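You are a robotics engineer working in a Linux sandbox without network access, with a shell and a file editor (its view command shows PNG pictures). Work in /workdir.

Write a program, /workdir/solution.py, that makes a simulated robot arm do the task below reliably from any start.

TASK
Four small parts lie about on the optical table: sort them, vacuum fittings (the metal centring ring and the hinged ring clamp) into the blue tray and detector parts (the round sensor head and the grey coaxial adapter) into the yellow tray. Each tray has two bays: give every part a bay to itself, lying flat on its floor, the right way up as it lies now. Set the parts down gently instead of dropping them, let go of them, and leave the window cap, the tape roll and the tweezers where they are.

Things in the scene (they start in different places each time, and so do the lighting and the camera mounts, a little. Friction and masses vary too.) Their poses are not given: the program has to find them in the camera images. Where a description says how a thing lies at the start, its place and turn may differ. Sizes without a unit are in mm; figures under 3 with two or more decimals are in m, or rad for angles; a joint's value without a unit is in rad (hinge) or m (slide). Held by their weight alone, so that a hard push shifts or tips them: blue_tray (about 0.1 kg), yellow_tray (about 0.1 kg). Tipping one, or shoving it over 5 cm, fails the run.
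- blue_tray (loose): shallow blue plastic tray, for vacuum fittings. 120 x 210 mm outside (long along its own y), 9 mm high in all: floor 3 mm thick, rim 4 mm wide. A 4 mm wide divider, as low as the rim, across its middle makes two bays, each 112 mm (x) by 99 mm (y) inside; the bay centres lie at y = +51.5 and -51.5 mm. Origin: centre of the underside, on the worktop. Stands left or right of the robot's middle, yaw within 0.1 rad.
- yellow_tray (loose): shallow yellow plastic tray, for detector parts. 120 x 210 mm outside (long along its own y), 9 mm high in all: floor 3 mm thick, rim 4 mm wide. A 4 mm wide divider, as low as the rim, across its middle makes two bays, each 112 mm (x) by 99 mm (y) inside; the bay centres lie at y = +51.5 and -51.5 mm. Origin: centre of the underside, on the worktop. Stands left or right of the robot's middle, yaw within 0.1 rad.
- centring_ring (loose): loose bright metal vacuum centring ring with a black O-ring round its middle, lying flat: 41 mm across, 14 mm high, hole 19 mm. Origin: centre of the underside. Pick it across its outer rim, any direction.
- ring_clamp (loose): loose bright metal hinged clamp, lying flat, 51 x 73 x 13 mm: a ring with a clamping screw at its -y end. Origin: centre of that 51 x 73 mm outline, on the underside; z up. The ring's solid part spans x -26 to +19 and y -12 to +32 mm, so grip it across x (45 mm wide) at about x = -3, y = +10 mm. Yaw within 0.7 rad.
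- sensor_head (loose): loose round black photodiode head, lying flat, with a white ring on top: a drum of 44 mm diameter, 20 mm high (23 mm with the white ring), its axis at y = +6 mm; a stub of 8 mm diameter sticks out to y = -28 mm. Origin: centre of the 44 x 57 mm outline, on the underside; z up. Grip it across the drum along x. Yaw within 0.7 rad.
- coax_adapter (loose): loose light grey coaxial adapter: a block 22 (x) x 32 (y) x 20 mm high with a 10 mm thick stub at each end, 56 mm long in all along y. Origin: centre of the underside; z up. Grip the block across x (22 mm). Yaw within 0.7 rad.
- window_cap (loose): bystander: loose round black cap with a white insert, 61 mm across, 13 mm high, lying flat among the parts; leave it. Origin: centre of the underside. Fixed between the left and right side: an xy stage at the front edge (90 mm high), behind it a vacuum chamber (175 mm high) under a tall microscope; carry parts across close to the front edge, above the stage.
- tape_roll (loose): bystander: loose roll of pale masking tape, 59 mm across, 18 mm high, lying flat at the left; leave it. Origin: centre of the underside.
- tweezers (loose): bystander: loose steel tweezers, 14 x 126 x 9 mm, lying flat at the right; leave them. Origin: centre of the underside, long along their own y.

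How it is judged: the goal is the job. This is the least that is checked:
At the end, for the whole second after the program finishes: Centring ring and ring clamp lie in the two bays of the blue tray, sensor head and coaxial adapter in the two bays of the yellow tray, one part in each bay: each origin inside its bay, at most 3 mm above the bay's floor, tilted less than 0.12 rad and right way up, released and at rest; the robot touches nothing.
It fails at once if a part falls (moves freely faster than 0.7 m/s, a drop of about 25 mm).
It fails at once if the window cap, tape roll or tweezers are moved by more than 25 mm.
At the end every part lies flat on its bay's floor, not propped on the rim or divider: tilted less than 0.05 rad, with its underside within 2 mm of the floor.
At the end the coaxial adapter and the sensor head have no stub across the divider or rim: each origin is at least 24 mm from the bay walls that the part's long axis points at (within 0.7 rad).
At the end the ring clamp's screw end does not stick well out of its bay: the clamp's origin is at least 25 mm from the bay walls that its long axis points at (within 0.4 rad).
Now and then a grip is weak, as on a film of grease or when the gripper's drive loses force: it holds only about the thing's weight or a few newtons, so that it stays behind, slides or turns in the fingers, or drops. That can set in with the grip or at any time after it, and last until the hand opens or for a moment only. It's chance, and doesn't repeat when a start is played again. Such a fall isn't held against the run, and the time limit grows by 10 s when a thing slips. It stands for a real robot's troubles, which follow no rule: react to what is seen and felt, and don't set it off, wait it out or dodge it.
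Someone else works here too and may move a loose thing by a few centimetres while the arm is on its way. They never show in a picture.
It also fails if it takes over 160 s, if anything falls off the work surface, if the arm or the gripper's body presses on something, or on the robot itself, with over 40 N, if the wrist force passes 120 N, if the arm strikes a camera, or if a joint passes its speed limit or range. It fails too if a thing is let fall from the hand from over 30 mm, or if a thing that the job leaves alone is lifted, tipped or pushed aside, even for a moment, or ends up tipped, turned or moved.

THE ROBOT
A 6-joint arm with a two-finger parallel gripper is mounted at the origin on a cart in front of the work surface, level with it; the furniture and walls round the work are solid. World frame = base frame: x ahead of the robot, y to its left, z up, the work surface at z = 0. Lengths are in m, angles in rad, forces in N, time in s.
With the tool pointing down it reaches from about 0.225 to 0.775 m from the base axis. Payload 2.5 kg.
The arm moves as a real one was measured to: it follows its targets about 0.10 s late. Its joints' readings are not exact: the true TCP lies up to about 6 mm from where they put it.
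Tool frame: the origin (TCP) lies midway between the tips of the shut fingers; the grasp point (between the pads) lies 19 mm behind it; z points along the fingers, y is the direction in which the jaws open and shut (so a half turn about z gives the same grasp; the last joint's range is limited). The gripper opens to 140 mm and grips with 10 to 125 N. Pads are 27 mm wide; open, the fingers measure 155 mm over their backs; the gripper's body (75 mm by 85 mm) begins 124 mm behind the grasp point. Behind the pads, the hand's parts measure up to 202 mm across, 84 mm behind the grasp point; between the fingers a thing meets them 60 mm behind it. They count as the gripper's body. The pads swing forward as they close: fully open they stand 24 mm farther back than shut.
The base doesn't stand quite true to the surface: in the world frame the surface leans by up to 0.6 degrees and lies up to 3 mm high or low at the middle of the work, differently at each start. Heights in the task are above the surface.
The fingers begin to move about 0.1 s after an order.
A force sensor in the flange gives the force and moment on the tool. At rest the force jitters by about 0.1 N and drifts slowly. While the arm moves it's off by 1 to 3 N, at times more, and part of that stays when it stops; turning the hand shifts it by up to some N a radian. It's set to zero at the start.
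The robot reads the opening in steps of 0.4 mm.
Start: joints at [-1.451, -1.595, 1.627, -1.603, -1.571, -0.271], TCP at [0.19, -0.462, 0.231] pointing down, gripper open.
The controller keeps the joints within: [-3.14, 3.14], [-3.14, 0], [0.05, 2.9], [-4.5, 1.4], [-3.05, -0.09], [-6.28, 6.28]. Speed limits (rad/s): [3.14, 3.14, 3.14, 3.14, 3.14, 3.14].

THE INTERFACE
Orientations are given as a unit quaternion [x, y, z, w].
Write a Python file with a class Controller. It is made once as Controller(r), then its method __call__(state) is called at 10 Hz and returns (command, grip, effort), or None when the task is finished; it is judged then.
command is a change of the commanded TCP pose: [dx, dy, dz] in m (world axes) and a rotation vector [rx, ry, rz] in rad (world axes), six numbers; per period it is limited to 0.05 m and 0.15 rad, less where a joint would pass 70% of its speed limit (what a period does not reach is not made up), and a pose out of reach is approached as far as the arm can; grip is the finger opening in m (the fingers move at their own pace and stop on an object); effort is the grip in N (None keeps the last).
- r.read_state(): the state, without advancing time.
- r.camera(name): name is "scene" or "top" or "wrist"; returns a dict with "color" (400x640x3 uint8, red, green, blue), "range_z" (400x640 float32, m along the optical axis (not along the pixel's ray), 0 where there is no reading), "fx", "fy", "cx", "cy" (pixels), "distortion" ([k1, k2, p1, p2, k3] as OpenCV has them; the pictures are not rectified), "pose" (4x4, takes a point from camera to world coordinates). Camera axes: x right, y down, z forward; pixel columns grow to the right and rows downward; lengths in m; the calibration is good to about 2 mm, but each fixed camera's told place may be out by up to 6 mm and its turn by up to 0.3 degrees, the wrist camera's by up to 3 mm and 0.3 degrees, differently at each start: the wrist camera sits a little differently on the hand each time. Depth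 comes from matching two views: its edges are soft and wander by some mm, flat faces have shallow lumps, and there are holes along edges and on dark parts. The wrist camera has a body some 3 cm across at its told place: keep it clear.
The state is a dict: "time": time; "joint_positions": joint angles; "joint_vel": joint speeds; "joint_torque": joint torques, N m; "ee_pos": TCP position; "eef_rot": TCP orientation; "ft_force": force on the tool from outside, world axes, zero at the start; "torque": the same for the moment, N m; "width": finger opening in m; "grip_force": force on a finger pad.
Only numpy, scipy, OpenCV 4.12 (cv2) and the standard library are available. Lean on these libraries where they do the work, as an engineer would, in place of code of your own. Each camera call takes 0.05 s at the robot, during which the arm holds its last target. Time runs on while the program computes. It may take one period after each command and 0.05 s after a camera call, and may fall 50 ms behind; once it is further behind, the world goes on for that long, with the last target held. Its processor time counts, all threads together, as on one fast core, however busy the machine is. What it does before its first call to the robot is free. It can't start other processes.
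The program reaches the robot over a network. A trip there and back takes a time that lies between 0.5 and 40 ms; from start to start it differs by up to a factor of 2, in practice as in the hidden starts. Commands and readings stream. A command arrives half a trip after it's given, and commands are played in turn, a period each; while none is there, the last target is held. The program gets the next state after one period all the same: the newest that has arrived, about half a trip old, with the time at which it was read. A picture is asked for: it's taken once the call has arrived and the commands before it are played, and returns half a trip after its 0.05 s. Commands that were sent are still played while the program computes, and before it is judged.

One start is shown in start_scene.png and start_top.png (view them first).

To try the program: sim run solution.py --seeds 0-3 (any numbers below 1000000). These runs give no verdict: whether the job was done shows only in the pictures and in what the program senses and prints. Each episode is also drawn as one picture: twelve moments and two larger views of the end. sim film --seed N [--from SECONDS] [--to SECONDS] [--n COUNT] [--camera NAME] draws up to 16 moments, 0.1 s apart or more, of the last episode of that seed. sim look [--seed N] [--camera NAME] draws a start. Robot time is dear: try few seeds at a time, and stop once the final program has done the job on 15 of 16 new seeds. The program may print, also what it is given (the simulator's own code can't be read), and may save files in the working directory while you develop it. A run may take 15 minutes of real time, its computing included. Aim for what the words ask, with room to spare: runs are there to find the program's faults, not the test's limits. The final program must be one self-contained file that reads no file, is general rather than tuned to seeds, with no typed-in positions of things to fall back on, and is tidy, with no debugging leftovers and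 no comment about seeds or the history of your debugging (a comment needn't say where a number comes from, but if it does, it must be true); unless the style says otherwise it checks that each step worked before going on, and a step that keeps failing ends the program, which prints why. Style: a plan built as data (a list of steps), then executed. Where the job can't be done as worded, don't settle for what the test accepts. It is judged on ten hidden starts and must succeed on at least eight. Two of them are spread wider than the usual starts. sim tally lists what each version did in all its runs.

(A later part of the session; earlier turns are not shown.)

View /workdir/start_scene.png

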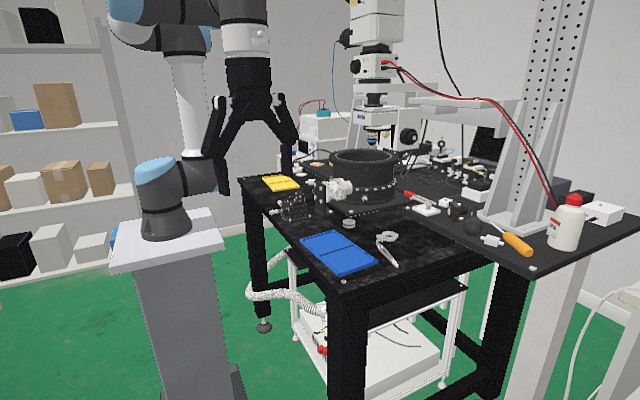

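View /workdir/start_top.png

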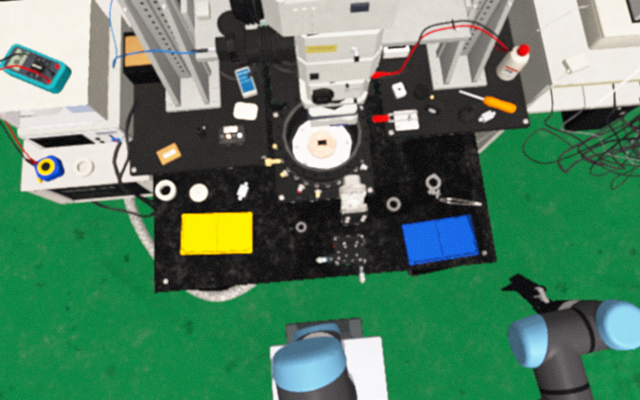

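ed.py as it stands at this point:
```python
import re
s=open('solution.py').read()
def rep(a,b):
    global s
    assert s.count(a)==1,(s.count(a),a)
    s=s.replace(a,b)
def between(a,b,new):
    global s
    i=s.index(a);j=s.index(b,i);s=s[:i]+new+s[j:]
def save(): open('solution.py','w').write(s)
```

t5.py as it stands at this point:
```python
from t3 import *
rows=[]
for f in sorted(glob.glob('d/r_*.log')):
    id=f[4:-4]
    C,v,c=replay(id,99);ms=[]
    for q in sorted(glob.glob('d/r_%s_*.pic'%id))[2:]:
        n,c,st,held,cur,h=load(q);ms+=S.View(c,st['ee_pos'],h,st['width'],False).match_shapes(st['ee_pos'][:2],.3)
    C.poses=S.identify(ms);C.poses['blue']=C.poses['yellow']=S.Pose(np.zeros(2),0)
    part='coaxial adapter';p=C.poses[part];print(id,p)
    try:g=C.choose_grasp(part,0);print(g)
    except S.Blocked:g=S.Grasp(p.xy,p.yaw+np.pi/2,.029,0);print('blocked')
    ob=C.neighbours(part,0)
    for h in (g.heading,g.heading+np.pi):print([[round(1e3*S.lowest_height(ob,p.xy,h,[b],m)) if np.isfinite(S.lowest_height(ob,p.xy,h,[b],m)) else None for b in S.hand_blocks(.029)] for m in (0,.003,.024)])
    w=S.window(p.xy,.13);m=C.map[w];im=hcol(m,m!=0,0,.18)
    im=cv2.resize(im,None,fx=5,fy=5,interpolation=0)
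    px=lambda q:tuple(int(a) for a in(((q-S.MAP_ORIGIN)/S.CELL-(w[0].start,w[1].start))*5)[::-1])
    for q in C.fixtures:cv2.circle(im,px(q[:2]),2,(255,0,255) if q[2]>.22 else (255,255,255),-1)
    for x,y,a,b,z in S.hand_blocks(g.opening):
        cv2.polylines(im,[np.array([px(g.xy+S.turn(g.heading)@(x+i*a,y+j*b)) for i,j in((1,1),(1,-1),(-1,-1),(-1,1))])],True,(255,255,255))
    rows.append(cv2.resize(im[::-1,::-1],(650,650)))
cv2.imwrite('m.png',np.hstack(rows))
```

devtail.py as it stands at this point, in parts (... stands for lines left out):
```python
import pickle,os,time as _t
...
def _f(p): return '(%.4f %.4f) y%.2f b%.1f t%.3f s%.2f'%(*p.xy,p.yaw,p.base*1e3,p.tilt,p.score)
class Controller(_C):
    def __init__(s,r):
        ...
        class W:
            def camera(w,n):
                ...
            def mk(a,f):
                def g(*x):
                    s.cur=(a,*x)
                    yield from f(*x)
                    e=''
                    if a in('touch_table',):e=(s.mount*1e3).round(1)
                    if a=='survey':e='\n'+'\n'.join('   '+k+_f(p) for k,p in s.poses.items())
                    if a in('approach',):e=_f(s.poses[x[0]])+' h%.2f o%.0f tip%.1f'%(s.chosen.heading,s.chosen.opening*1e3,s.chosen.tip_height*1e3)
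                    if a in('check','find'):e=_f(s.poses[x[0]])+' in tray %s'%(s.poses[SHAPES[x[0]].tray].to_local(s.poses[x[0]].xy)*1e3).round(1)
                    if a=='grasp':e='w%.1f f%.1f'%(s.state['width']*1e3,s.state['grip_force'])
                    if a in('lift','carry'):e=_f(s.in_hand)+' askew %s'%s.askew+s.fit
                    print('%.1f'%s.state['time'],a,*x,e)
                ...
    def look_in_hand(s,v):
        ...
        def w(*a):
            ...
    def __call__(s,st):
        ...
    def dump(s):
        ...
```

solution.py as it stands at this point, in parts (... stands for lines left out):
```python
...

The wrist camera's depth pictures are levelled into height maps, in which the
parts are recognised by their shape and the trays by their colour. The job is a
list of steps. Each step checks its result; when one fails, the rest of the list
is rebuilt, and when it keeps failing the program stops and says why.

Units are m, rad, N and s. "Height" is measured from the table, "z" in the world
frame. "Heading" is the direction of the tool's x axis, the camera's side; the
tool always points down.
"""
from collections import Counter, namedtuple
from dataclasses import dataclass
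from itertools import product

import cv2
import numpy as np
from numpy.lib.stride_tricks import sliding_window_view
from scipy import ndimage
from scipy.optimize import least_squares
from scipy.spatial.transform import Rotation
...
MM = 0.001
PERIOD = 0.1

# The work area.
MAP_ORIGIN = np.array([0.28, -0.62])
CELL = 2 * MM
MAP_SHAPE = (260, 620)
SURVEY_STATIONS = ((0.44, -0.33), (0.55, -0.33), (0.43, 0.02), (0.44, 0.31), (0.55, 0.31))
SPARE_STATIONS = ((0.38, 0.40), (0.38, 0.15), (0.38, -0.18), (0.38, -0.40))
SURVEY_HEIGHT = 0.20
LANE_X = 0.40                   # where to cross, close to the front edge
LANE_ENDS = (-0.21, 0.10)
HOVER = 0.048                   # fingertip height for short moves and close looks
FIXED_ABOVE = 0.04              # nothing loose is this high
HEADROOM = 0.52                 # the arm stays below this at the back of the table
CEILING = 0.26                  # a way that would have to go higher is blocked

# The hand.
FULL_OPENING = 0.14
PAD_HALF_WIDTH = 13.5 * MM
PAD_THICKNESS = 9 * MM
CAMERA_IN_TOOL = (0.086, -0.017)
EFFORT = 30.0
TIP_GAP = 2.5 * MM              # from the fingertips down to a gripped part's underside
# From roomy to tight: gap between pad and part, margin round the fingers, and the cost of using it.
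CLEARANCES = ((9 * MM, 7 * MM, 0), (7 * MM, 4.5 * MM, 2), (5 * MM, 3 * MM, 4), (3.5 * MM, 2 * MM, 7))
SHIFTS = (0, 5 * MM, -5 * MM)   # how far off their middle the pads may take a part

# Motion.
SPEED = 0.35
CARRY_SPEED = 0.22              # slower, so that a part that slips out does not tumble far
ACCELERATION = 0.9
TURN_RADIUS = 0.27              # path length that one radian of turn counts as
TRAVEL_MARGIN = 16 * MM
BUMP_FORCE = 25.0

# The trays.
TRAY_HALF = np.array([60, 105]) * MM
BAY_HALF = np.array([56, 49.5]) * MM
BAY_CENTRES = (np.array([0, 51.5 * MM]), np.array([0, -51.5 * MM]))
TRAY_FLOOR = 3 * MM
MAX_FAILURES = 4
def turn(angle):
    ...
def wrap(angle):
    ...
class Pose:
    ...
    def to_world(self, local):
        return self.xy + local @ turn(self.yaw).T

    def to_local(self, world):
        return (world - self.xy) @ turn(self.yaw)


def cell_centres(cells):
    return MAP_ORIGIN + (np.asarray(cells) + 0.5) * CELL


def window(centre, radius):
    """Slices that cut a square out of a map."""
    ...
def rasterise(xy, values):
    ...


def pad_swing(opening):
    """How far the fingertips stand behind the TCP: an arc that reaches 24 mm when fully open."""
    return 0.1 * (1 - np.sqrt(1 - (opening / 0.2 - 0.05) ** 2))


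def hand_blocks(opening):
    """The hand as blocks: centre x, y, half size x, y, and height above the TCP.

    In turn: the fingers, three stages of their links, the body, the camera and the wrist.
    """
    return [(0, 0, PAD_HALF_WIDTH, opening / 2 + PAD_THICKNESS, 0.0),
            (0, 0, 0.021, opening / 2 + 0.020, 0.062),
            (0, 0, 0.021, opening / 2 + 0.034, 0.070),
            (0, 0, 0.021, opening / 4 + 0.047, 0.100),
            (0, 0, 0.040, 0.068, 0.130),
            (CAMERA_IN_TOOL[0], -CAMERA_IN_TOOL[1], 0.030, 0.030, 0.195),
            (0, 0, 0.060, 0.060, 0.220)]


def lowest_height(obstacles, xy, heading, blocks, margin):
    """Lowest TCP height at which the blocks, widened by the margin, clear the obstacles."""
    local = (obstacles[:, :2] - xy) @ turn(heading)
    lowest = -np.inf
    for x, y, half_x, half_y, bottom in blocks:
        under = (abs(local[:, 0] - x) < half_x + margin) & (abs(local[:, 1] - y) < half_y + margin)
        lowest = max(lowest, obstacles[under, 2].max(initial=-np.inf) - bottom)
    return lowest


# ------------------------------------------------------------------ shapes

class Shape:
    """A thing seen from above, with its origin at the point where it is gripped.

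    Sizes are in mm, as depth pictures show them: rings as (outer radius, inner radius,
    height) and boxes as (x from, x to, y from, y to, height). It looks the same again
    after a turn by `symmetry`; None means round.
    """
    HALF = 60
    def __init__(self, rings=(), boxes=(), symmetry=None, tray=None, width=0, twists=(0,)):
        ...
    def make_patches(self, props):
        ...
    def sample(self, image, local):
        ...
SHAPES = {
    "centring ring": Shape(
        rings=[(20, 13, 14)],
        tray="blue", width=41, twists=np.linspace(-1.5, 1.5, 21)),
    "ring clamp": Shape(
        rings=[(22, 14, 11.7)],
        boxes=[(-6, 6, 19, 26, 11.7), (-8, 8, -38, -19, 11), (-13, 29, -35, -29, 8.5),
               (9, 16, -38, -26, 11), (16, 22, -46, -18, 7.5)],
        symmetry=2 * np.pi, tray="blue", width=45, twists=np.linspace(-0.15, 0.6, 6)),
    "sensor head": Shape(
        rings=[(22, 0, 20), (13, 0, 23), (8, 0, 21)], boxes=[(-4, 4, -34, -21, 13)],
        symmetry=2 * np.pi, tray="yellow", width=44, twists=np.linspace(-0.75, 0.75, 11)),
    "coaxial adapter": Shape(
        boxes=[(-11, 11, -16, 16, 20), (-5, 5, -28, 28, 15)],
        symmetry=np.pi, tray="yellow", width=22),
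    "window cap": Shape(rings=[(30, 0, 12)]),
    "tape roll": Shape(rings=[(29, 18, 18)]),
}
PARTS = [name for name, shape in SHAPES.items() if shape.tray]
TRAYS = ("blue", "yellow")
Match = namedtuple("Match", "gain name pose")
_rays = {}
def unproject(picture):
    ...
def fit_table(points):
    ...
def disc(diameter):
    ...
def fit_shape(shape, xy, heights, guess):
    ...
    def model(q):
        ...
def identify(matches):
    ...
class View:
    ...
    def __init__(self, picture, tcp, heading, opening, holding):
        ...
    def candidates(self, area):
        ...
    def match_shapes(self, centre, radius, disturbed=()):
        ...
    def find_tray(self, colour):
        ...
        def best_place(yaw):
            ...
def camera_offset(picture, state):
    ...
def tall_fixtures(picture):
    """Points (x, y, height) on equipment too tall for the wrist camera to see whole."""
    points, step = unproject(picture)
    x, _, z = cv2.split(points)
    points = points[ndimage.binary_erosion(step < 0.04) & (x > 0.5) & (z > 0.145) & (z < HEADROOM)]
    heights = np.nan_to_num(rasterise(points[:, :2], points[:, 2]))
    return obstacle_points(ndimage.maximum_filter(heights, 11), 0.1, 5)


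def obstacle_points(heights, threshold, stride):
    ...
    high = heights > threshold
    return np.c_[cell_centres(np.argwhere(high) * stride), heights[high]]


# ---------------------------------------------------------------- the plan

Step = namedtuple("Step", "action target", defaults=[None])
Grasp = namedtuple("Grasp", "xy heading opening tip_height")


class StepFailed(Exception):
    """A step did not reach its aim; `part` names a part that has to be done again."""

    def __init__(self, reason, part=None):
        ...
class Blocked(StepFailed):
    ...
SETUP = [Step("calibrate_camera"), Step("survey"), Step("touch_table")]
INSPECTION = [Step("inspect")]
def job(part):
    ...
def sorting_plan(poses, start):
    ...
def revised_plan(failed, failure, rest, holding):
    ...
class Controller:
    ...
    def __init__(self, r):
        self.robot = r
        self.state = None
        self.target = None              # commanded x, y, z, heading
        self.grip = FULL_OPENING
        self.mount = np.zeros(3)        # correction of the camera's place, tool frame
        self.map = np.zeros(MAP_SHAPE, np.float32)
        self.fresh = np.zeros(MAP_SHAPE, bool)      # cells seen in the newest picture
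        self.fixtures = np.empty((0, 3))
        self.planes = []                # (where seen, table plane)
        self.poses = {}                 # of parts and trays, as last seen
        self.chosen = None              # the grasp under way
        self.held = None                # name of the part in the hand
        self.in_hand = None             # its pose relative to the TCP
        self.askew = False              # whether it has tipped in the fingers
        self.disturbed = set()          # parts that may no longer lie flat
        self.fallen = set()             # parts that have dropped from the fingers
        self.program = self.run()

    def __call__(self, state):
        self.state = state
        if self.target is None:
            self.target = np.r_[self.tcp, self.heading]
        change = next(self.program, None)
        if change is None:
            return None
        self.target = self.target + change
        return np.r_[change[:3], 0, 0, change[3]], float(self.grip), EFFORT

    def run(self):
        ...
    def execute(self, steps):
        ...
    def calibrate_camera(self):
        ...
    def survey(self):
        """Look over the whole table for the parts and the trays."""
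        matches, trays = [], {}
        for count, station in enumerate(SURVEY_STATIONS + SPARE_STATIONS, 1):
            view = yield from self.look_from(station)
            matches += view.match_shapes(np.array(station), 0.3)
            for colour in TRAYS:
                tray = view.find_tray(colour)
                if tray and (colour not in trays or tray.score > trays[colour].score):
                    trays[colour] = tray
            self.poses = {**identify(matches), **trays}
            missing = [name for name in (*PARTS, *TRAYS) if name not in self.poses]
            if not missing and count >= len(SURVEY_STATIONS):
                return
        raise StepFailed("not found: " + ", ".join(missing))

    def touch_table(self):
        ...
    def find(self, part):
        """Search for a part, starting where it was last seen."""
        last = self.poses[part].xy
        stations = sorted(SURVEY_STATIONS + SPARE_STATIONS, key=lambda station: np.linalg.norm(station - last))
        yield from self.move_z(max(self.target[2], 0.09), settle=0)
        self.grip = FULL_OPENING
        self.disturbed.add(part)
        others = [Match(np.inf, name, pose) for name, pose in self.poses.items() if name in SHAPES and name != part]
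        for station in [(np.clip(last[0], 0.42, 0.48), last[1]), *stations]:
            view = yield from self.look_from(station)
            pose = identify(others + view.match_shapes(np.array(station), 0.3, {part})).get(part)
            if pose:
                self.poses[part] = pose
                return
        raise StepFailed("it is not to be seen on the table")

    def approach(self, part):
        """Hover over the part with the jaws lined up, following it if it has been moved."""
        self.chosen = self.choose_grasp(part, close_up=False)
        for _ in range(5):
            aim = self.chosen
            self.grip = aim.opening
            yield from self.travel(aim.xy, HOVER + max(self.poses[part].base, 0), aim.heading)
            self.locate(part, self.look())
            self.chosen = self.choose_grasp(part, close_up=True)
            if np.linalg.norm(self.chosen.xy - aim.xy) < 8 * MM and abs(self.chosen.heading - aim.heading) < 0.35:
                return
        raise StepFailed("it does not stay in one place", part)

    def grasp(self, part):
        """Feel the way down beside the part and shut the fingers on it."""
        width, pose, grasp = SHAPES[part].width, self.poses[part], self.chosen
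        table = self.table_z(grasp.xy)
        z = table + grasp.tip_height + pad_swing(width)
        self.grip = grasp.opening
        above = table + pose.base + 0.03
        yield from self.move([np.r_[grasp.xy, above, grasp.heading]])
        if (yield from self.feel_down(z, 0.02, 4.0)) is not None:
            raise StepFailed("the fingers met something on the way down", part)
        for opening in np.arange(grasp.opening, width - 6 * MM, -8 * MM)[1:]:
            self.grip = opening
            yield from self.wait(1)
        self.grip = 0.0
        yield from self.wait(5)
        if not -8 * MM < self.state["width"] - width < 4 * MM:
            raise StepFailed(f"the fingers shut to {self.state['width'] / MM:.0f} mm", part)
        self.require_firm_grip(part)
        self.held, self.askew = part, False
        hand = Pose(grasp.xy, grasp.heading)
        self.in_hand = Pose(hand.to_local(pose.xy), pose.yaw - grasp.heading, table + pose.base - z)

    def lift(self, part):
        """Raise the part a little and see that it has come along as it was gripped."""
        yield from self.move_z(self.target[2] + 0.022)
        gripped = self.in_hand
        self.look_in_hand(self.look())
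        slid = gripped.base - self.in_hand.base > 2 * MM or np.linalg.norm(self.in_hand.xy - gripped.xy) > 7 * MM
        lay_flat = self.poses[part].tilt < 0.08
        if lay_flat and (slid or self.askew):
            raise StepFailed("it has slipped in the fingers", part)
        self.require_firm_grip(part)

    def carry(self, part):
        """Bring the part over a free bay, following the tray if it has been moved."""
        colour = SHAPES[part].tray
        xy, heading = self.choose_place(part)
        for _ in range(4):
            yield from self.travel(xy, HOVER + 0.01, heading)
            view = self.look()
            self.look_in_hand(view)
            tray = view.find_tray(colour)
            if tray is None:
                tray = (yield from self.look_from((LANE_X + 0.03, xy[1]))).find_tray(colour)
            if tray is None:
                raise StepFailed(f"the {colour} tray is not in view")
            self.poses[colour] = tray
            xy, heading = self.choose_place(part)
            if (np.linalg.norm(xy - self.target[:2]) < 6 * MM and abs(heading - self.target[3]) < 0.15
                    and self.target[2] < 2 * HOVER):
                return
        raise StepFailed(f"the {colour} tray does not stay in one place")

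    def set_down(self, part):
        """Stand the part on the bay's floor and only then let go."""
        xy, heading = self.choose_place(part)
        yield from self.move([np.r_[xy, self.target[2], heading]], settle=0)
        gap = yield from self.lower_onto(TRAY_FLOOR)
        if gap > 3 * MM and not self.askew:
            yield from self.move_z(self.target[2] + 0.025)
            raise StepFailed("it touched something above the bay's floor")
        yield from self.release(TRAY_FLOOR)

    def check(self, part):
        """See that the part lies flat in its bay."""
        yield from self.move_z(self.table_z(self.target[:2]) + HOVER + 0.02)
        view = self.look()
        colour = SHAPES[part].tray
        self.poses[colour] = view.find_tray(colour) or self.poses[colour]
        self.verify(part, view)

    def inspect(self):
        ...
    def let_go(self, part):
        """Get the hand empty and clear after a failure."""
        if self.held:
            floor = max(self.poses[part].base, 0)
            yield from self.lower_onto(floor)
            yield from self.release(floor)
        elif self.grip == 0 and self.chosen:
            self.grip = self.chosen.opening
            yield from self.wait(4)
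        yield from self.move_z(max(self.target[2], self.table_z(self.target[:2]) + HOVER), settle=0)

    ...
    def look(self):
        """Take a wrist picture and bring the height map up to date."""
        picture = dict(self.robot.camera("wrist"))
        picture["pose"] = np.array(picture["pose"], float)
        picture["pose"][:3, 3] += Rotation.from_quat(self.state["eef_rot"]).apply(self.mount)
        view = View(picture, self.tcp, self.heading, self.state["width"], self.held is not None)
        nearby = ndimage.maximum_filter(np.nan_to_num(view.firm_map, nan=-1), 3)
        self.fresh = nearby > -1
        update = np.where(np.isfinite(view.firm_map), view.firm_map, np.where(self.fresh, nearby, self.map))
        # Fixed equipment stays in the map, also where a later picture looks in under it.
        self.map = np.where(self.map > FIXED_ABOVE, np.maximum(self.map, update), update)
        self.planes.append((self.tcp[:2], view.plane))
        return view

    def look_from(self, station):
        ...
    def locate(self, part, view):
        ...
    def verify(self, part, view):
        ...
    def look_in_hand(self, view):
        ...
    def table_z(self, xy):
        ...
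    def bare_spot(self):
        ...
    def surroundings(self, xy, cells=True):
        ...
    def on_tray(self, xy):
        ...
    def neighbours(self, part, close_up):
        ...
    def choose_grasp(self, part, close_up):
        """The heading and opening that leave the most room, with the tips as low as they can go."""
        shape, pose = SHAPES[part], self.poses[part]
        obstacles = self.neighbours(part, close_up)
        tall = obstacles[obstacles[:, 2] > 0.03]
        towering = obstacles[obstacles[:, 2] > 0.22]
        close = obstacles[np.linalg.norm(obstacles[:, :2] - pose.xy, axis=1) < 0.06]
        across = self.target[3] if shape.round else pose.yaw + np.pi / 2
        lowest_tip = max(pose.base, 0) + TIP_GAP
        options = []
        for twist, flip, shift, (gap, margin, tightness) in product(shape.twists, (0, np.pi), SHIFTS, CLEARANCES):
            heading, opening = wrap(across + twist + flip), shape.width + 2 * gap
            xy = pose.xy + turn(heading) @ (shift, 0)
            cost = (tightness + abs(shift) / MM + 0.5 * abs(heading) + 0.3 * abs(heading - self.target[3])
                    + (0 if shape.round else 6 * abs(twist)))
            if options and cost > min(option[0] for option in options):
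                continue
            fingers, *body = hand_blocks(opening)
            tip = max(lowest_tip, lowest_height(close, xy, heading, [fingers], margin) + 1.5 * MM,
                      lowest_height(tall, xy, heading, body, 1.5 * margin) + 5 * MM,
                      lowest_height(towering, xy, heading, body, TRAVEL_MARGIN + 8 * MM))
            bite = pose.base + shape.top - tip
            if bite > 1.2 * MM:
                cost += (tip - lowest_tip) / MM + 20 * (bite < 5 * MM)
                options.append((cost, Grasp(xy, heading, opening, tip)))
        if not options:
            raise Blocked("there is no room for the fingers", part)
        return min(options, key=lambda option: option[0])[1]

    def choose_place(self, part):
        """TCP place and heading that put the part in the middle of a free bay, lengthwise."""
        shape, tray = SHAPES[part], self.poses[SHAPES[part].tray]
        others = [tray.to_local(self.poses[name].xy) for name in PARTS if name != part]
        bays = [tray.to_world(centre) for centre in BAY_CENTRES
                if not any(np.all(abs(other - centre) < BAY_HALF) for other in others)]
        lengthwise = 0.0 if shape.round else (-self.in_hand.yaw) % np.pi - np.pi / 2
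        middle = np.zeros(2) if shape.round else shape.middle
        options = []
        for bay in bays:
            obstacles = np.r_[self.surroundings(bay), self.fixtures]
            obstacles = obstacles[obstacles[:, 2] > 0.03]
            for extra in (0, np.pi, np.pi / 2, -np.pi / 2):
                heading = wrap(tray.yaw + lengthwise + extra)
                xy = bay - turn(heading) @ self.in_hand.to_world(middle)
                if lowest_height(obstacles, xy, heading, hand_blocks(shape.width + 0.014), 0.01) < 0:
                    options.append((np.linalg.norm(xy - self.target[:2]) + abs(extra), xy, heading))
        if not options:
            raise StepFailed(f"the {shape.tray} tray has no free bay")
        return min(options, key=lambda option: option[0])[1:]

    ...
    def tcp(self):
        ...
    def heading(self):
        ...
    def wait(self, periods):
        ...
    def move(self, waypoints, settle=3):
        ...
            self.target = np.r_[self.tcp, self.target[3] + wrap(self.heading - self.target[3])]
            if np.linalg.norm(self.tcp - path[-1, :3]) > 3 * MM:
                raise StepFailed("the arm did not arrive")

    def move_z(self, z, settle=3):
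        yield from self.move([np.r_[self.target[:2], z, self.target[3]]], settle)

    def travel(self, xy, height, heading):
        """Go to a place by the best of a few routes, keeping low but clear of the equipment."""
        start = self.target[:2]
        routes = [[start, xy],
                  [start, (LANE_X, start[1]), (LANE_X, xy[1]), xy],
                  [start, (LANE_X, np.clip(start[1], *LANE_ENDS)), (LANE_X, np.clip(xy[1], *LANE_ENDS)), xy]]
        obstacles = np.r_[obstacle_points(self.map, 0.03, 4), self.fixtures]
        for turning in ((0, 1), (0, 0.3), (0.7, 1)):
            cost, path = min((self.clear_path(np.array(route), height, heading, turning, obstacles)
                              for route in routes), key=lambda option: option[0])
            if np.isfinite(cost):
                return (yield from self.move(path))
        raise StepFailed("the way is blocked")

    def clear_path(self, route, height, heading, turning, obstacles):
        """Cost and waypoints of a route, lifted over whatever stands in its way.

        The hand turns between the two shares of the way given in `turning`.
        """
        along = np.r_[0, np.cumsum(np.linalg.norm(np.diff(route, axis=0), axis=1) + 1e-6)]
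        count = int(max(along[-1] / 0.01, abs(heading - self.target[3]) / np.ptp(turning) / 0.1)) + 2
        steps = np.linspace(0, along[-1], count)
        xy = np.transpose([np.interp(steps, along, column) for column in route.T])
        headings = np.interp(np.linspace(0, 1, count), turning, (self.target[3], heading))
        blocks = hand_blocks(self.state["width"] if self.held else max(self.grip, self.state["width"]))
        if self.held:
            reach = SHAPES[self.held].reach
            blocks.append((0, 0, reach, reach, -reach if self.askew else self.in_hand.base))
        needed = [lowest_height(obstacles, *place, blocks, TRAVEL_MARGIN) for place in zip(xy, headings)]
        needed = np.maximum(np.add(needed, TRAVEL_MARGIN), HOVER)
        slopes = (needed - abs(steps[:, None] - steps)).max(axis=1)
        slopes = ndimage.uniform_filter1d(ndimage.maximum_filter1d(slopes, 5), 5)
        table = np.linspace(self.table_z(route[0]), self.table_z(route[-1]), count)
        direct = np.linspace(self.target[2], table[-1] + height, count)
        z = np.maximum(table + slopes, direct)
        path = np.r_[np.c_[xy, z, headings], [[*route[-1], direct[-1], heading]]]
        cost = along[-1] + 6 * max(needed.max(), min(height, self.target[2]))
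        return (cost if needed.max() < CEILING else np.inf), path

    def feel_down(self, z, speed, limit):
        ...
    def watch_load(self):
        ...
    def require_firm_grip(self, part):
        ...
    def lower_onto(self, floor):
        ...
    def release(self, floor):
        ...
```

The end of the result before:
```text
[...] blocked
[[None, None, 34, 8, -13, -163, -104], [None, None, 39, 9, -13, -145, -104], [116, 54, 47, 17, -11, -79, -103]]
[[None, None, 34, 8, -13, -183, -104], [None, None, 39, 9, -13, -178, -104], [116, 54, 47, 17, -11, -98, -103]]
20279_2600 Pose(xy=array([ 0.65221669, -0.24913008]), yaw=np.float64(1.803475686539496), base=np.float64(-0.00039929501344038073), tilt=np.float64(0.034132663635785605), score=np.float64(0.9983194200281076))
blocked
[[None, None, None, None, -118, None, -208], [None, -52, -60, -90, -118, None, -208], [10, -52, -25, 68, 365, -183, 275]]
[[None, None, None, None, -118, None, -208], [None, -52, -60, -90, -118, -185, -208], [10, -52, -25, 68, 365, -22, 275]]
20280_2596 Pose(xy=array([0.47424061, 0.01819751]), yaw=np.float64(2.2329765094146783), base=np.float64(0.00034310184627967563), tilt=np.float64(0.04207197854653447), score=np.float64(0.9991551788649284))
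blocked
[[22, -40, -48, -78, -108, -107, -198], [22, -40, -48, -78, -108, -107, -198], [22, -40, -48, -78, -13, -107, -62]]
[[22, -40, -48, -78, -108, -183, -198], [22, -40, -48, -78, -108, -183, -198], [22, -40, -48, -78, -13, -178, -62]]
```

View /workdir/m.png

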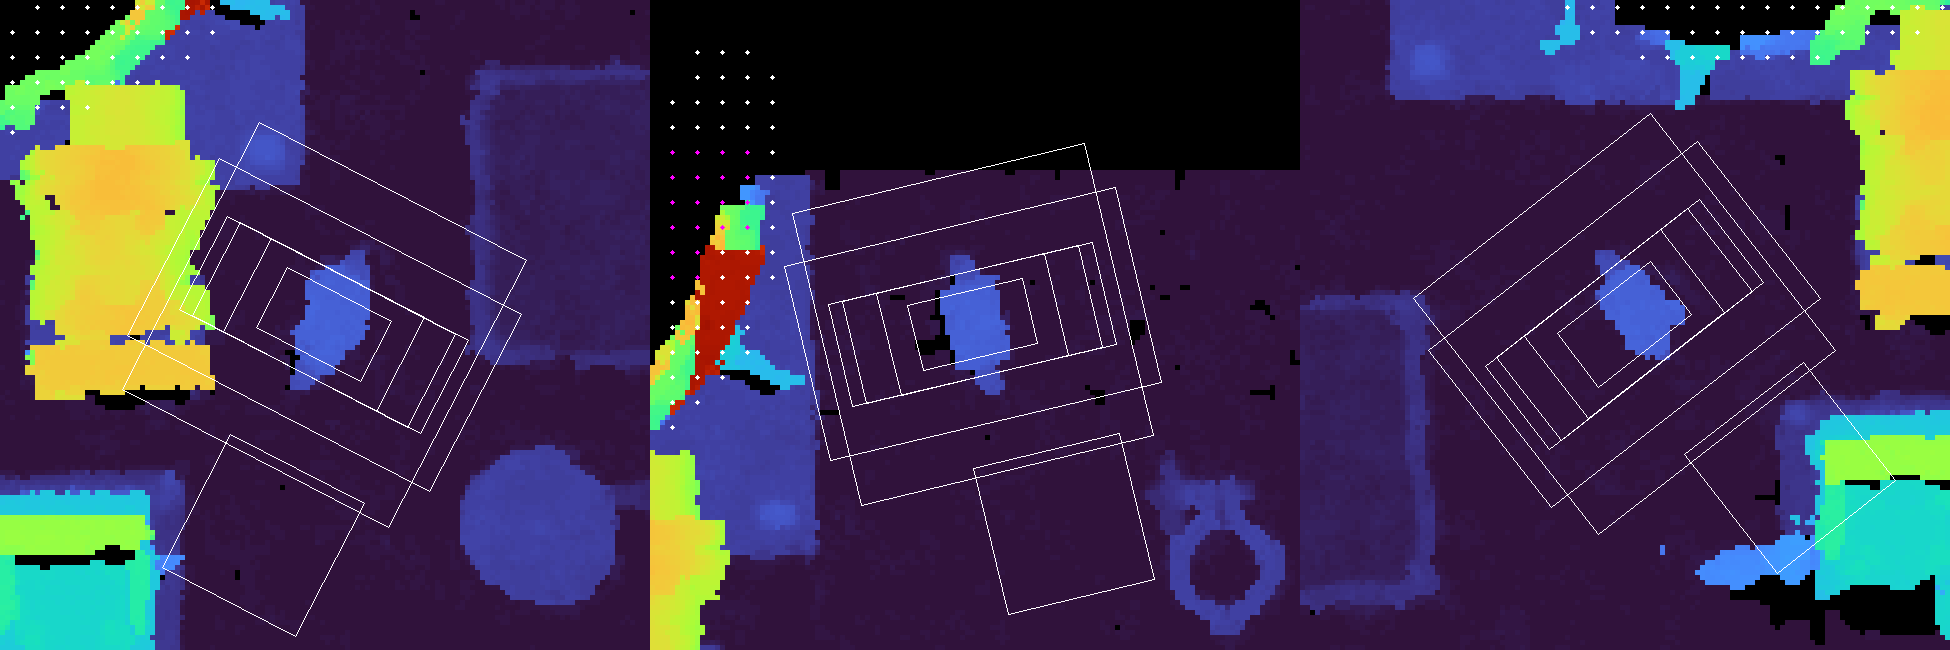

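```bash
cd /workdir; cp solution.py v1.py; cat > e13.py <<'E'
from ed import *
between("def hand_blocks(","# ------------------------------------------------------------------ shapes",'''def hand_blocks(opening):
    """The hand's outline, the fingers first."""
    return [Block(PAD_HALF_WIDTH, opening / 2 + PAD_THICKNESS, 0.0),
            Block(0.020, opening / 2 + 0.018, 0.062),               # finger links
            Block(0.015, opening / 2 + 0.031, 0.072),
            Block(0.015, opening / 4 + 0.047, 0.100),
            Block(0.020, 0.046, 0.130, radius=0.020),               # body
            Block(0, 0, 0.195, radius=0.030, centre=CAMERA_PLACE),
            Block(0, 0, 0.220, radius=0.060)]                       # wrist


def lowest_height(obstacles, xy, heading, blocks, margin, lean=0.0):
    """Lowest TCP height at which the blocks, widened by the margin, clear the obstacles."""
    x, y = ((obstacles[:, :2] - xy) @ turn(heading)).T
    lowest = -np.inf
    for block in blocks:
        across = y - lean * block.bottom
        under = np.hypot(np.maximum(abs(x - block.centre[0]) - block.half_x, 0),
                         np.maximum(abs(across - block.centre[1]) - block.half_y, 0)) < block.radius + margin
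        lowest = max(lowest, (obstacles[:, 2] + lean * across)[under].max(initial=-np.inf) - block.bottom)
    return lowest


def orientation(heading, lean):
    return Rotation.from_euler("xz", [np.pi - lean, heading])


''')
rep("def cell_centres(",'''# A piece of the hand seen from above: a box grown by a radius, its bottom that far above the TCP.
Block = namedtuple("Block", "half_x half_y bottom radius centre", defaults=[0.0, (0.0, 0.0)])


def cell_centres(''')
rep("CAMERA_IN_TOOL = (0.086, -0.017)","CAMERA_PLACE = (0.086, 0.017)   # ahead of the TCP along the heading, and to its left")
rep("SHIFTS = (0, 5 * MM, -5 * MM)   # how far off their middle the pads may take a part\n","SHIFTS = (0, 5 * MM, -5 * MM)   # how far off their middle the pads may take a part\nLEANS = (0, 0.08, -0.08, 0.16, -0.16, 0.24, -0.24)\n")
rep('''the camera's side; the
tool always points down.''','''the camera's side. The
tool points down, except that it may "lean" (its top to the left of the heading)
to pick up a part that lies close to the equipment.''')
rep("blocks.append((0, 0, reach, reach, -reach if self.askew else self.in_hand.base))","blocks.append(Block(0, 0, -reach if self.askew else self.in_hand.base, radius=reach))")
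rep("obstacle_points(ndimage.maximum_filter(heights, 11), 0.1, 5)","obstacle_points(np.maximum(heights, ndimage.maximum_filter(np.minimum(heights, 0.18), 7)), 0.1, 5)")
rep('"xy heading opening tip_height"','"xy heading lean opening tip_height hover_height"')
between("        for twist, flip, shift, (gap","    def choose_place(",'''        for lean, shift, (gap, margin, tightness), twist, flip in product(LEANS, SHIFTS, CLEARANCES,
                                                                          shape.twists, (0, np.pi)):
            heading, opening = wrap(across + twist + flip), shape.width + 2 * gap
            cost = (tightness + abs(shift) / MM + 100 * abs(lean) + (0 if shape.round else 6 * abs(twist))
                    + 0.5 * abs(heading) + 0.3 * abs(heading - self.target[3]))
            if cost > best_cost or gap < 3 * MM + abs(lean) * shape.top / 2:
                continue
            xy = pose.xy + turn(heading) @ (shift, 0)
            fingers, *body = hand_blocks(opening)
            tip = max(lowest_tip + abs(lean) * fingers.half_y,
                      lowest_height(close, xy, heading, [fingers], margin, lean) + 1.5 * MM,
                      lowest_height(tall, xy, heading, body, 1.5 * margin, lean) + 5 * MM,
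                      lowest_height(towering, xy, heading, body, TRAVEL_MARGIN + 2 * MM))
            bite = pose.base + shape.top - tip - abs(lean) * shape.width / 2
            cost += (tip - lowest_tip) / MM + 20 * (bite < 5 * MM)
            if bite > 1.2 * MM and cost < best_cost:
                hover = max(HOVER + max(pose.base, 0), lowest_height(tall, xy, heading, body, 0.01) + 0.01)
                best_cost, best = cost, Grasp(xy, heading, lean, opening, tip, hover)
        if best is None:
            raise Blocked("there is no room for the fingers", part)
        return best

''')
rep('''        lowest_tip = max(pose.base, 0) + TIP_GAP
        options = []
''','''        lowest_tip = max(pose.base, 0) + TIP_GAP
        best_cost, best = np.inf, None
''')
rep("        tall = obstacles[obstacles[:, 2] > 0.03]\n        towering","        tall = obstacles[obstacles[:, 2] > 0.06]\n        towering")
rep("self.travel(aim.xy, HOVER + max(self.poses[part].base, 0), aim.heading)","self.travel(aim.xy, aim.hover_height, aim.heading)")
rep('''        above = table + pose.base + 0.03
        yield from self.move([np.r_[grasp.xy, above, grasp.heading]])
''','''        yield from self.move([np.r_[grasp.xy, table + grasp.hover_height, grasp.heading]], settle=0)
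        yield from self.lean_to(grasp.lean)
        yield from self.move_z(table + max(pose.base, 0) + 0.03 + abs(grasp.lean) * grasp.opening)
''')
between("        yield from self.move_z(self.target[2] + 0.022)","    def carry(",'''        gripped, can_go_back = self.in_hand, self.lean == 0
        if can_go_back:
            yield from self.move_z(self.target[2] + 0.022)
        else:
            yield from self.stand_up()
        self.look_in_hand(self.look())
        slid = gripped.base - self.in_hand.base > 2 * MM or np.linalg.norm(self.in_hand.xy - gripped.xy) > 7 * MM
        lay_flat = self.poses[part].tilt < 0.08
        if can_go_back:
            if lay_flat and (slid or self.askew):
                raise StepFailed("it has slipped in the fingers", part)
            self.require_firm_grip(part)

''')
rep('''and see that it has come along as it was gripped."""''','''and see that it has come along as it was gripped.

        A badly held part is put back and gripped anew, unless it came out of a tight spot.
        """''')
rep('''        yield from self.move_z(max(self.target[2], self.table_z(self.target[:2]) + HOVER), settle=0)
''','''        yield from self.stand_up()
''')
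rep('''    def travel(self''','''    def lean_to(self, lean):
        for self.lean in np.linspace(self.lean, lean, int(np.ceil(abs(lean - self.lean) / 0.04)) + 1)[1:]:
            yield np.zeros(4)

    def stand_up(self):
        """Rise to where the hand has room to be upright, and straighten it."""
        height = self.chosen.hover_height if self.lean else HOVER
        yield from self.move_z(max(self.target[2], self.table_z(self.target[:2]) + height), settle=1)
        yield from self.lean_to(0.0)
        yield from self.wait(3)

    def travel(self''')
rep('''        for self.lean in np.linspace(self.lean, lean, int(np.ceil(abs(lean - self.lean) / 0.04)) + 1)[1:]:
''','''        for angle in np.linspace(self.lean, lean, int(np.ceil(abs(lean - self.lean) / 0.04)) + 1)[1:]:
            self.lean = angle
''')
rep("height), settle=1)","height), settle=0)")
rep('''        change = next(self.program, None)''','''        before = orientation(self.target[3], self.lean)
        change = next(self.program, None)''')
rep('''        return np.r_[change[:3], 0, 0, change[3]], float''','''        rotation = orientation(self.target[3], self.lean) * before.inv()
        return np.r_[change[:3], rotation.as_rotvec()], float''')
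rep("        self.grip = FULL_OPENING\n        self.mount","        self.lean = 0.0\n        self.grip = FULL_OPENING\n        self.mount")
rep("BUMP_FORCE = 25.0","BUMP_FORCE = 30.0")
# far views
rep("SURVEY_HEIGHT = 0.20\n","SURVEY_HEIGHT = 0.20\nSIGHT = 0.23                    # farther to the side than this, a picture is too slanted to trust\n")
import ed
assert ed.s.count("np.array(station), 0.3")==2
ed.s=ed.s.replace("np.array(station), 0.3","np.array(station), SIGHT")
between("        nearby = ndimage.maximum_filter(np.nan_to_num(view.firm_map","        # Fixed equipment stays",'''        seen = np.full(MAP_SHAPE, np.nan, np.float32)
        area = window(self.tcp[:2], SIGHT + 0.03)
        seen[area] = view.firm_map[area]
        nearby = ndimage.maximum_filter(np.nan_to_num(seen, nan=-1), 3)
        self.fresh = nearby > -1
        update = np.where(np.isfinite(seen), seen, np.where(self.fresh, nearby, self.map))
''')
save()
E
python3 e13.py; sed -i 's/,\.3)$/,S.SIGHT)/; s/g=S.Grasp(p.xy,p.yaw+np.pi\/2,.029,0)/g=S.Grasp(p.xy,p.yaw+np.pi\/2,0,.029,0,0)/; s/for x,y,a,b,z in S.hand_blocks(g.opening):/for a,b,z,_,(x,y) in S.hand_blocks(g.opening)[:4]:\n        y+=g.lean*z/; s/try:g=C.choose_grasp(part,0);print(g)/try:t0=time.process_time();g=C.choose_grasp(part,0);print(g,time.process_time()-t0)/' t5.py; python3 t5.py; python3 -c "
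import solution as S;print(S.orientation(0,.1).apply([0,0,-1]),S.orientation(1,.1).apply([1,0,0]))"
```

View /workdir/m.png

```text
20279_2597 Pose(xy=array([ 0.50401087, -0.19366644]), yaw=np.float64(1.093318636505403), base=np.float64(0.00013242297668167096), tilt=np.float64(0.04220495369092811), score=np.float64(0.9984282584837736))
Grasp(xy=array([ 0.50845166, -0.19596415]), heading=np.float64(-0.4774776902894935), lean=-0.08, opening=0.032, tip_height=np.float64(0.004632422976681671), hover_height=np.float64(0.048132422976681674)) 0.24753852699999968
[[None, None, None, None, -14, -185, -104], [None, None, 24, -2, -14, -185, -104], [115, 54, 44, 17, -11, -177, -103]]
[[None, None, None, None, -14, None, -104], [None, None, 24, -2, -14, -185, -104], [115, 54, 44, 17, -11, -107, -103]]
20279_2600 Pose(xy=array([ 0.65221669, -0.24913008]), yaw=np.float64(1.803475686539496), base=np.float64(-0.00039929501344038073), tilt=np.float64(0.034132663635785605), score=np.float64(0.9983194200281076))
Grasp(xy=array([ 0.65221669, -0.24913008]), heading=np.float64(0.23267935974459952), lean=0, opening=0.04, tip_height=0.0025, hover_height=0.048) 0.03214342000000059
[[None, None, None, None, -118, None, -210], [None, None, None, None, -118, None, -210], [10, -52, -60, -54, 39, -27, -58]]
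[[None, None, None, None, -118, None, -210], [None, None, None, None, -118, None, -210], [10, -52, -60, -54, 39, -183, -58]]
20280_2596 Pose(xy=array([0.47424061, 0.01819751]), yaw=np.float64(2.2329765094146783), base=np.float64(0.00034310184627967563), tilt=np.float64(0.04207197854653447), score=np.float64(0.9991551788649284))
Grasp(xy=array([0.47424061, 0.01819751]), heading=np.float64(0.6621801826197817), lean=0, opening=0.04, tip_height=np.float64(0.0028431018462796755), hover_height=np.float64(0.04834310184627968)) 0.04394715800000171
[[None, None, None, None, None, -185, None], [None, None, None, None, None, -185, None], [None, None, None, None, -84, -178, -207]]
[[None, None, None, None, None, -107, None], [None, None, None, None, None, -107, None], [None, None, None, None, -84, -107, -207]]
[0.         0.09983342 0.99500417] [0.54030231 0.84147098 0.        ]
```

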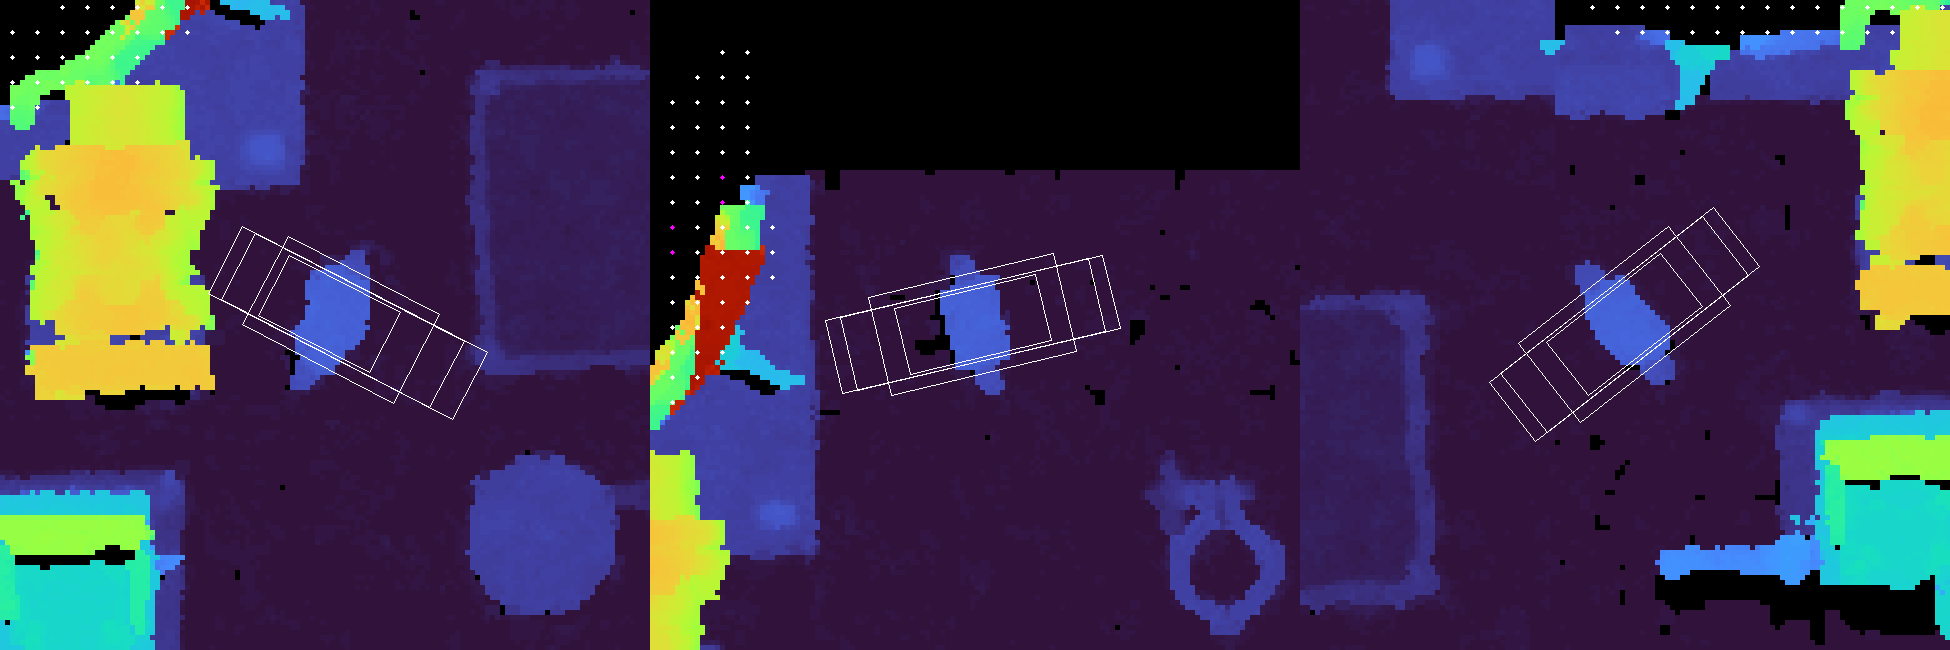

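```bash
cd /workdir; cat > e14.py <<'E'
from ed import *
rep("lowest_height(tall, xy, heading, body, 1.5 * margin, lean) + 5 * MM","lowest_height(tall, xy, heading, body, margin + 4 * MM, lean) + 8 * MM")
rep('tip_height hover_height"','tip_height hover_height cramped"')
rep('''                best_cost, best = cost, Grasp(xy, heading, lean, opening, tip, hover)
''','''                cramped = lowest_height(tall, xy, heading, body, 0.015, lean) > tip - 0.01
                best_cost, best = cost, Grasp(xy, heading, lean, opening, tip, hover, cramped)
''')
between("        yield from self.move_z(table + max(pose.base, 0) + 0.03","            raise StepFailed(\"the fingers met",'''        if grasp.cramped:
            yield from self.wait(3)
        else:
            yield from self.move_z(table + max(pose.base, 0) + 0.03 + abs(grasp.lean) * grasp.opening)
        if (yield from self.feel_down(z, 0.01 if grasp.cramped else 0.02, 4.0)) is not None:
''')
save()
E
python3 e14.py; rm d/r_*; sed -i "s/' h%.2f o%.0f tip%.1f'%(s.chosen.heading,/' lean%.2f cr%d h%.2f o%.0f tip%.1f'%(s.chosen.lean,s.chosen.cramped,s.chosen.heading,/" devtail.py; cat solution.py devtail.py > dev.py; (cat dev.py; echo "
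_g=_C.choose_grasp
def _cg(s,part,close_up):
    global LEANS
    LEANS={'ring clamp':(0.08,),'centring ring':(-0.08,),'sensor head':(0.16,),'coaxial adapter':(-0.24,)}[part]
    return _g(s,part,close_up)
_C.choose_grasp=_cg") > dev2.py
F='^       [a-z]* *[a-z]*\(|set_down|calibrate|survey $'; sim run dev.py --seeds 1009,1013 | grep -Ev "$F"; sim run dev2.py --seeds 1003 | grep -Ev "$F"
```

```text
seed 1009: ran (80.5 s, 1.46 s of it while the program computed)
  peaks (forces smoothed over 0.04 s; joint_speed as a share of its limit): {'wrist_N': 14.73, 'joint_speed': 0.4}; upsets: ['centring_ring was moved 32 mm at 4.8 s']
  printed:
    12.2 touch_table [-0.1  1.9  0.5]
    16.0 approach centring ring (0.4316 0.1269) y0.39 b0.1 t0.009 s1.00 lean0.00 cr0 h0.00 o59 tip2.6
    19.1 grasp centring ring w37.8 f29.2
    19.7 lift centring ring (0.0007 0.0004) y0.39 b-3.7 t0.000 s1.00 askew False fit b-0.2 t0.010 s1.00
    21.3 carry centring ring (0.0010 0.0002) y0.39 b-3.7 t0.000 s1.00 askew False fit b-0.3 t0.014 s0.99
    25.2 check centring ring (0.4988 0.2997) y0.30 b3.0 t0.002 s1.00 in tray [ -1.2 -51.3]
    26.9 approach ring clamp (0.6207 0.3100) y-2.54 b0.1 t0.024 s0.98 lean0.00 cr0 h-0.97 o63 tip2.6
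    29.8 grasp ring clamp w41.6 f29.9
    30.4 lift ring clamp (0.0006 0.0002) y-1.56 b-4.0 t0.000 s1.00 askew False fit b-0.4 t0.016 s0.98
    32.5 carry ring clamp (0.0007 0.0003) y-1.56 b-4.0 t0.000 s1.00 askew False fit b-0.4 t0.007 s0.99
    36.4 check ring clamp (0.5132 0.4019) y-1.61 b3.0 t0.022 s0.97 in tray [ 9.  57.1]
    38.5 approach sensor head (0.4904 0.0334) y0.58 b0.0 t0.001 s1.00 lean0.00 cr0 h-0.99 o62 tip2.5
    41.6 grasp sensor head w42.0 f29.4
    42.2 lift sensor head (0.0004 0.0005) y1.56 b-4.0 t0.000 s1.00 askew False fit b-0.3 t0.004 s1.00
    45.7 carry sensor head (0.0008 0.0005) y1.53 b-4.0 t0.000 s1.00 askew False fit b-0.3 t0.016 s1.00
    49.6 check sensor head (0.5414 -0.3117) y1.64 b3.0 t0.004 s1.00 in tray [-6.5 51.4]
    51.2 approach coaxial adapter (0.5060 -0.1971) y1.09 b-0.0 t0.013 s1.00 lean-0.16 cr1 h-0.48 o32 tip6.5
    57.1 s: grasp coaxial adapter: the grip is weak
    58.7 let_go coaxial adapter 
    60.4 find coaxial adapter (0.5053 -0.1966) y1.09 b-0.5 t0.070 s1.00 in tray [-40.3 167.3]
    62.0 approach coaxial adapter (0.5064 -0.1974) y1.08 b-0.1 t0.026 s1.00 lean-0.08 cr1 h-0.49 o32 tip4.5
    68.0 grasp coaxial adapter w20.8 f29.2
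    69.0 lift coaxial adapter (-0.0048 -0.0002) y1.61 b-4.8 t0.000 s1.00 askew False fit b0.2 t0.055 s1.00
    70.8 carry coaxial adapter (-0.0047 0.0001) y1.52 b-4.8 t0.000 s1.00 askew False fit b0.0 t0.052 s1.00
    74.9 check coaxial adapter (0.5474 -0.4104) y1.64 b2.8 t0.012 s1.00 in tray [ -0.6 -51.4]
    79.0 inspect 
    All four parts lie in their bays.
    saved 20448_2714
seed 1013: ran (68.52 s, 1.17 s of it while the program computed)
  peaks (forces smoothed over 0.04 s; joint_speed as a share of its limit): {'wrist_N': 15.36, 'joint_speed': 0.33}; upsets: ['centring_ring was moved 30 mm at 4.6 s']
  printed:
    12.6 touch_table [-1.5  2.2  2. ]
    13.7 approach sensor head (0.5179 0.1800) y-2.06 b-0.1 t0.021 s1.00 lean0.00 cr0 h-0.19 o62 tip2.5
    17.2 grasp sensor head w42.0 f29.8
    17.8 lift sensor head (0.0004 0.0002) y-1.86 b-4.1 t0.000 s1.00 askew False fit b-0.2 t0.020 s1.00
    21.2 carry sensor head (0.0007 0.0003) y-1.85 b-4.1 t0.000 s1.00 askew False fit b-0.2 t0.012 s1.00
    25.1 check sensor head (0.4424 -0.2693) y-1.53 b2.8 t0.014 s1.00 in tray [ 5.5 51.5]
    26.4 approach ring clamp (0.5537 -0.3504) y1.66 b-0.1 t0.017 s0.96 lean0.00 cr0 h0.09 o63 tip2.5
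    29.8 grasp ring clamp w41.6 f30.0
    30.4 lift ring clamp (-0.0004 -0.0000) y1.59 b-4.1 t0.000 s1.00 askew False fit b-0.3 t0.029 s0.98
    34.5 carry ring clamp (-0.0001 0.0001) y1.58 b-4.1 t0.000 s1.00 askew False fit b-0.2 t0.034 s0.99
    38.6 check ring clamp (0.4218 0.2941) y1.59 b3.0 t0.026 s0.97 in tray [-10.2 -52.7]
    40.2 approach centring ring (0.5244 0.0511) y0.32 b0.1 t0.009 s1.00 lean0.00 cr0 h0.01 o59 tip2.6
    43.3 grasp centring ring w37.8 f29.3
    43.9 lift centring ring (0.0002 -0.0003) y0.31 b-4.1 t0.000 s1.00 askew False fit b-1.4 t0.086 s1.00
    46.2 carry centring ring (0.0007 -0.0003) y0.31 b-4.2 t0.000 s1.00 askew False fit b-1.0 t0.091 s1.00
    49.9 check centring ring (0.4312 0.3953) y0.00 b2.9 t0.011 s1.00 in tray [-0.7 52.3]
    53.2 approach coaxial adapter (0.6521 -0.2530) y1.85 b-0.3 t0.027 s1.00 lean0.00 cr0 h0.28 o40 tip2.5
    56.5 grasp coaxial adapter w20.4 f30.1
    57.1 lift coaxial adapter (0.0001 0.0005) y1.52 b-3.0 t0.000 s1.00 askew False fit b-0.2 t0.022 s1.00
    59.0 carry coaxial adapter (0.0002 0.0006) y1.52 b-3.0 t0.000 s1.00 askew False fit b-0.1 t0.021 s1.00
    63.0 check coaxial adapter (0.4385 -0.3712) y1.66 b2.6 t0.044 s1.00 in tray [ -0.6 -52.3]
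    67.0 inspect 
    All four parts lie in their bays.
    saved 20448_2715
seed 1009 drawn, picture: /workdir/pics/film_45_1009.png
seed 1013 drawn, picture: /workdir/pics/film_45_1013.png
2 run
seed 1003: ran (77.06 s, 1.32 s of it while the program computed)
  peaks (forces smoothed over 0.04 s; joint_speed as a share of its limit): {'wrist_N': 16.91, 'joint_speed': 0.4}; upsets: ['centring_ring was moved 34 mm at 5.9 s']
  printed:
    12.0 touch_table [ 0.2  0.1 -0.5]
    12.8 approach centring ring (0.5178 0.2922) y0.05 b0.0 t0.011 s1.00 lean-0.08 cr0 h0.00 o59 tip5.6
    16.1 grasp centring ring w37.0 f29.2
    17.1 lift centring ring (0.0004 0.0004) y0.05 b-6.8 t0.000 s1.00 askew False fit b0.0 t0.081 s0.99
    18.9 carry centring ring (0.0007 0.0005) y0.05 b-6.8 t0.000 s1.00 askew False fit b0.0 t0.069 s1.00
    22.6 check centring ring (0.4168 0.2522) y-0.31 b3.1 t0.005 s1.00 in tray [-1.1 51.4]
    24.3 approach coaxial adapter (0.4746 0.0150) y2.25 b0.1 t0.011 s1.00 lean-0.24 cr1 h0.68 o40 tip9.5
    30.2 grasp coaxial adapter w21.5 f28.8
       askew  fit b1.1 t0.208 s1.00
    31.6 lift coaxial adapter (0.0000 0.0000) y1.57 b-9.6 t0.000 s1.00 askew True fit b1.1 t0.208 s1.00
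       askew  fit b1.0 t0.191 s1.00
    34.3 carry coaxial adapter (0.0000 0.0000) y1.57 b-9.6 t0.000 s1.00 askew True fit b1.0 t0.191 s1.00
    40.4 check coaxial adapter (0.4523 -0.2588) y1.61 b2.9 t0.028 s1.00 in tray [ 1.3 50.2]
    42.2 approach ring clamp (0.5965 -0.2453) y-0.39 b0.0 t0.024 s0.98 lean0.08 cr0 h1.18 o63 tip5.8
    45.5 grasp ring clamp w40.4 f28.1
    46.5 lift ring clamp (0.0001 0.0002) y-1.58 b-7.3 t0.000 s1.00 askew False fit b-0.1 t0.102 s0.98
    50.9 carry ring clamp (0.0000 -0.0001) y-1.58 b-7.3 t0.000 s1.00 askew False fit b0.1 t0.104 s0.99
    54.6 check ring clamp (0.4313 0.1623) y-1.49 b3.0 t0.022 s0.97 in tray [  9.5 -47.4]
    56.6 approach sensor head (0.4920 0.4175) y2.83 b0.0 t0.013 s1.00 lean0.16 cr0 h1.26 o62 tip8.9
    60.0 grasp sensor head w41.6 f29.3
       askew  fit b-0.2 t0.157 s1.00
    61.2 lift sensor head (0.0000 0.0000) y1.57 b-10.4 t0.000 s1.00 askew True fit b-0.2 t0.157 s1.00
       askew  fit b-0.2 t0.160 s1.00
       askew  fit b-0.2 t0.154 s1.00
    66.4 carry sensor head (0.0000 0.0000) y1.57 b-10.4 t0.000 s1.00 askew True fit b-0.2 t0.154 s1.00
    72.3 check sensor head (0.4464 -0.3551) y1.62 b3.1 t0.008 s1.00 in tray [ -6.6 -49.9]
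    75.5 inspect 
    All four parts lie in their bays.
    saved 20682_2755
seed 1003 drawn, picture: /workdir/pics/film_46_1003.png
1 run
```

```bash
cd /workdir; cat > e15.py <<'E'
from ed import *
rep('''        gap = yield from self.lower_onto(TRAY_FLOOR)
''','''        yield from self.lean_to(self.chosen.lean)       # as it was picked up, so that it lands flat
        gap = yield from self.lower_onto(TRAY_FLOOR)
''')
rep("            yield from self.move_z(self.target[2] + 0.025)\n","            yield from self.stand_up()\n")
rep('''        yield from self.move_z(self.table_z(self.target[:2]) + HOVER + 0.02)
''','''        yield from self.stand_up(HOVER + 0.02)
''')
rep("def stand_up(self):","def stand_up(self, height=HOVER):")
rep("        height = self.chosen.hover_height if self.lean else HOVER\n","        if self.lean:\n            height = max(height, self.chosen.hover_height)\n")
rep("        options = []\n        for bay in bays:","        blocks = hand_blocks(shape.width + 0.014)\n        options = []\n        for bay in bays:")
rep("hand_blocks(shape.width + 0.014), 0.01) < 0","blocks, 0.01, self.chosen.lean) < 0")
save()
E
python3 e15.py; awk 'length>120{print FILENAME": "FNR}' solution.py; rm d/r_*; (cat solution.py devtail.py; tail -7 dev2.py) > dev3.py; sim run dev3.py --seeds 1003 | grep -E "^seed|peaks|check| s: |All|Giv|Trace|Error"
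```

```text
seed 1003: ran (80.38 s, 1.43 s of it while the program computed)
  peaks (forces smoothed over 0.04 s; joint_speed as a share of its limit): {'wrist_N': 15.85, 'joint_speed': 0.4}; upsets: ['centring_ring was moved 34 mm at 5.8 s']
    23.1 check centring ring (0.4175 0.2538) y-0.49 b2.9 t0.004 s1.00 in tray [-0.3 52.9]
    42.3 check coaxial adapter (0.4516 -0.2582) y1.61 b2.8 t0.016 s1.00 in tray [ 0.5 48.8]
    57.1 check ring clamp (0.4315 0.1605) y-1.49 b3.0 t0.029 s0.97 in tray [  9.6 -49.2]
    75.5 check sensor head (0.4470 -0.3556) y1.61 b3.1 t0.003 s1.00 in tray [ -6.1 -50.4]
    All four parts lie in their bays.
seed 1003 drawn, picture: /workdir/pics/film_47_1003.png
```

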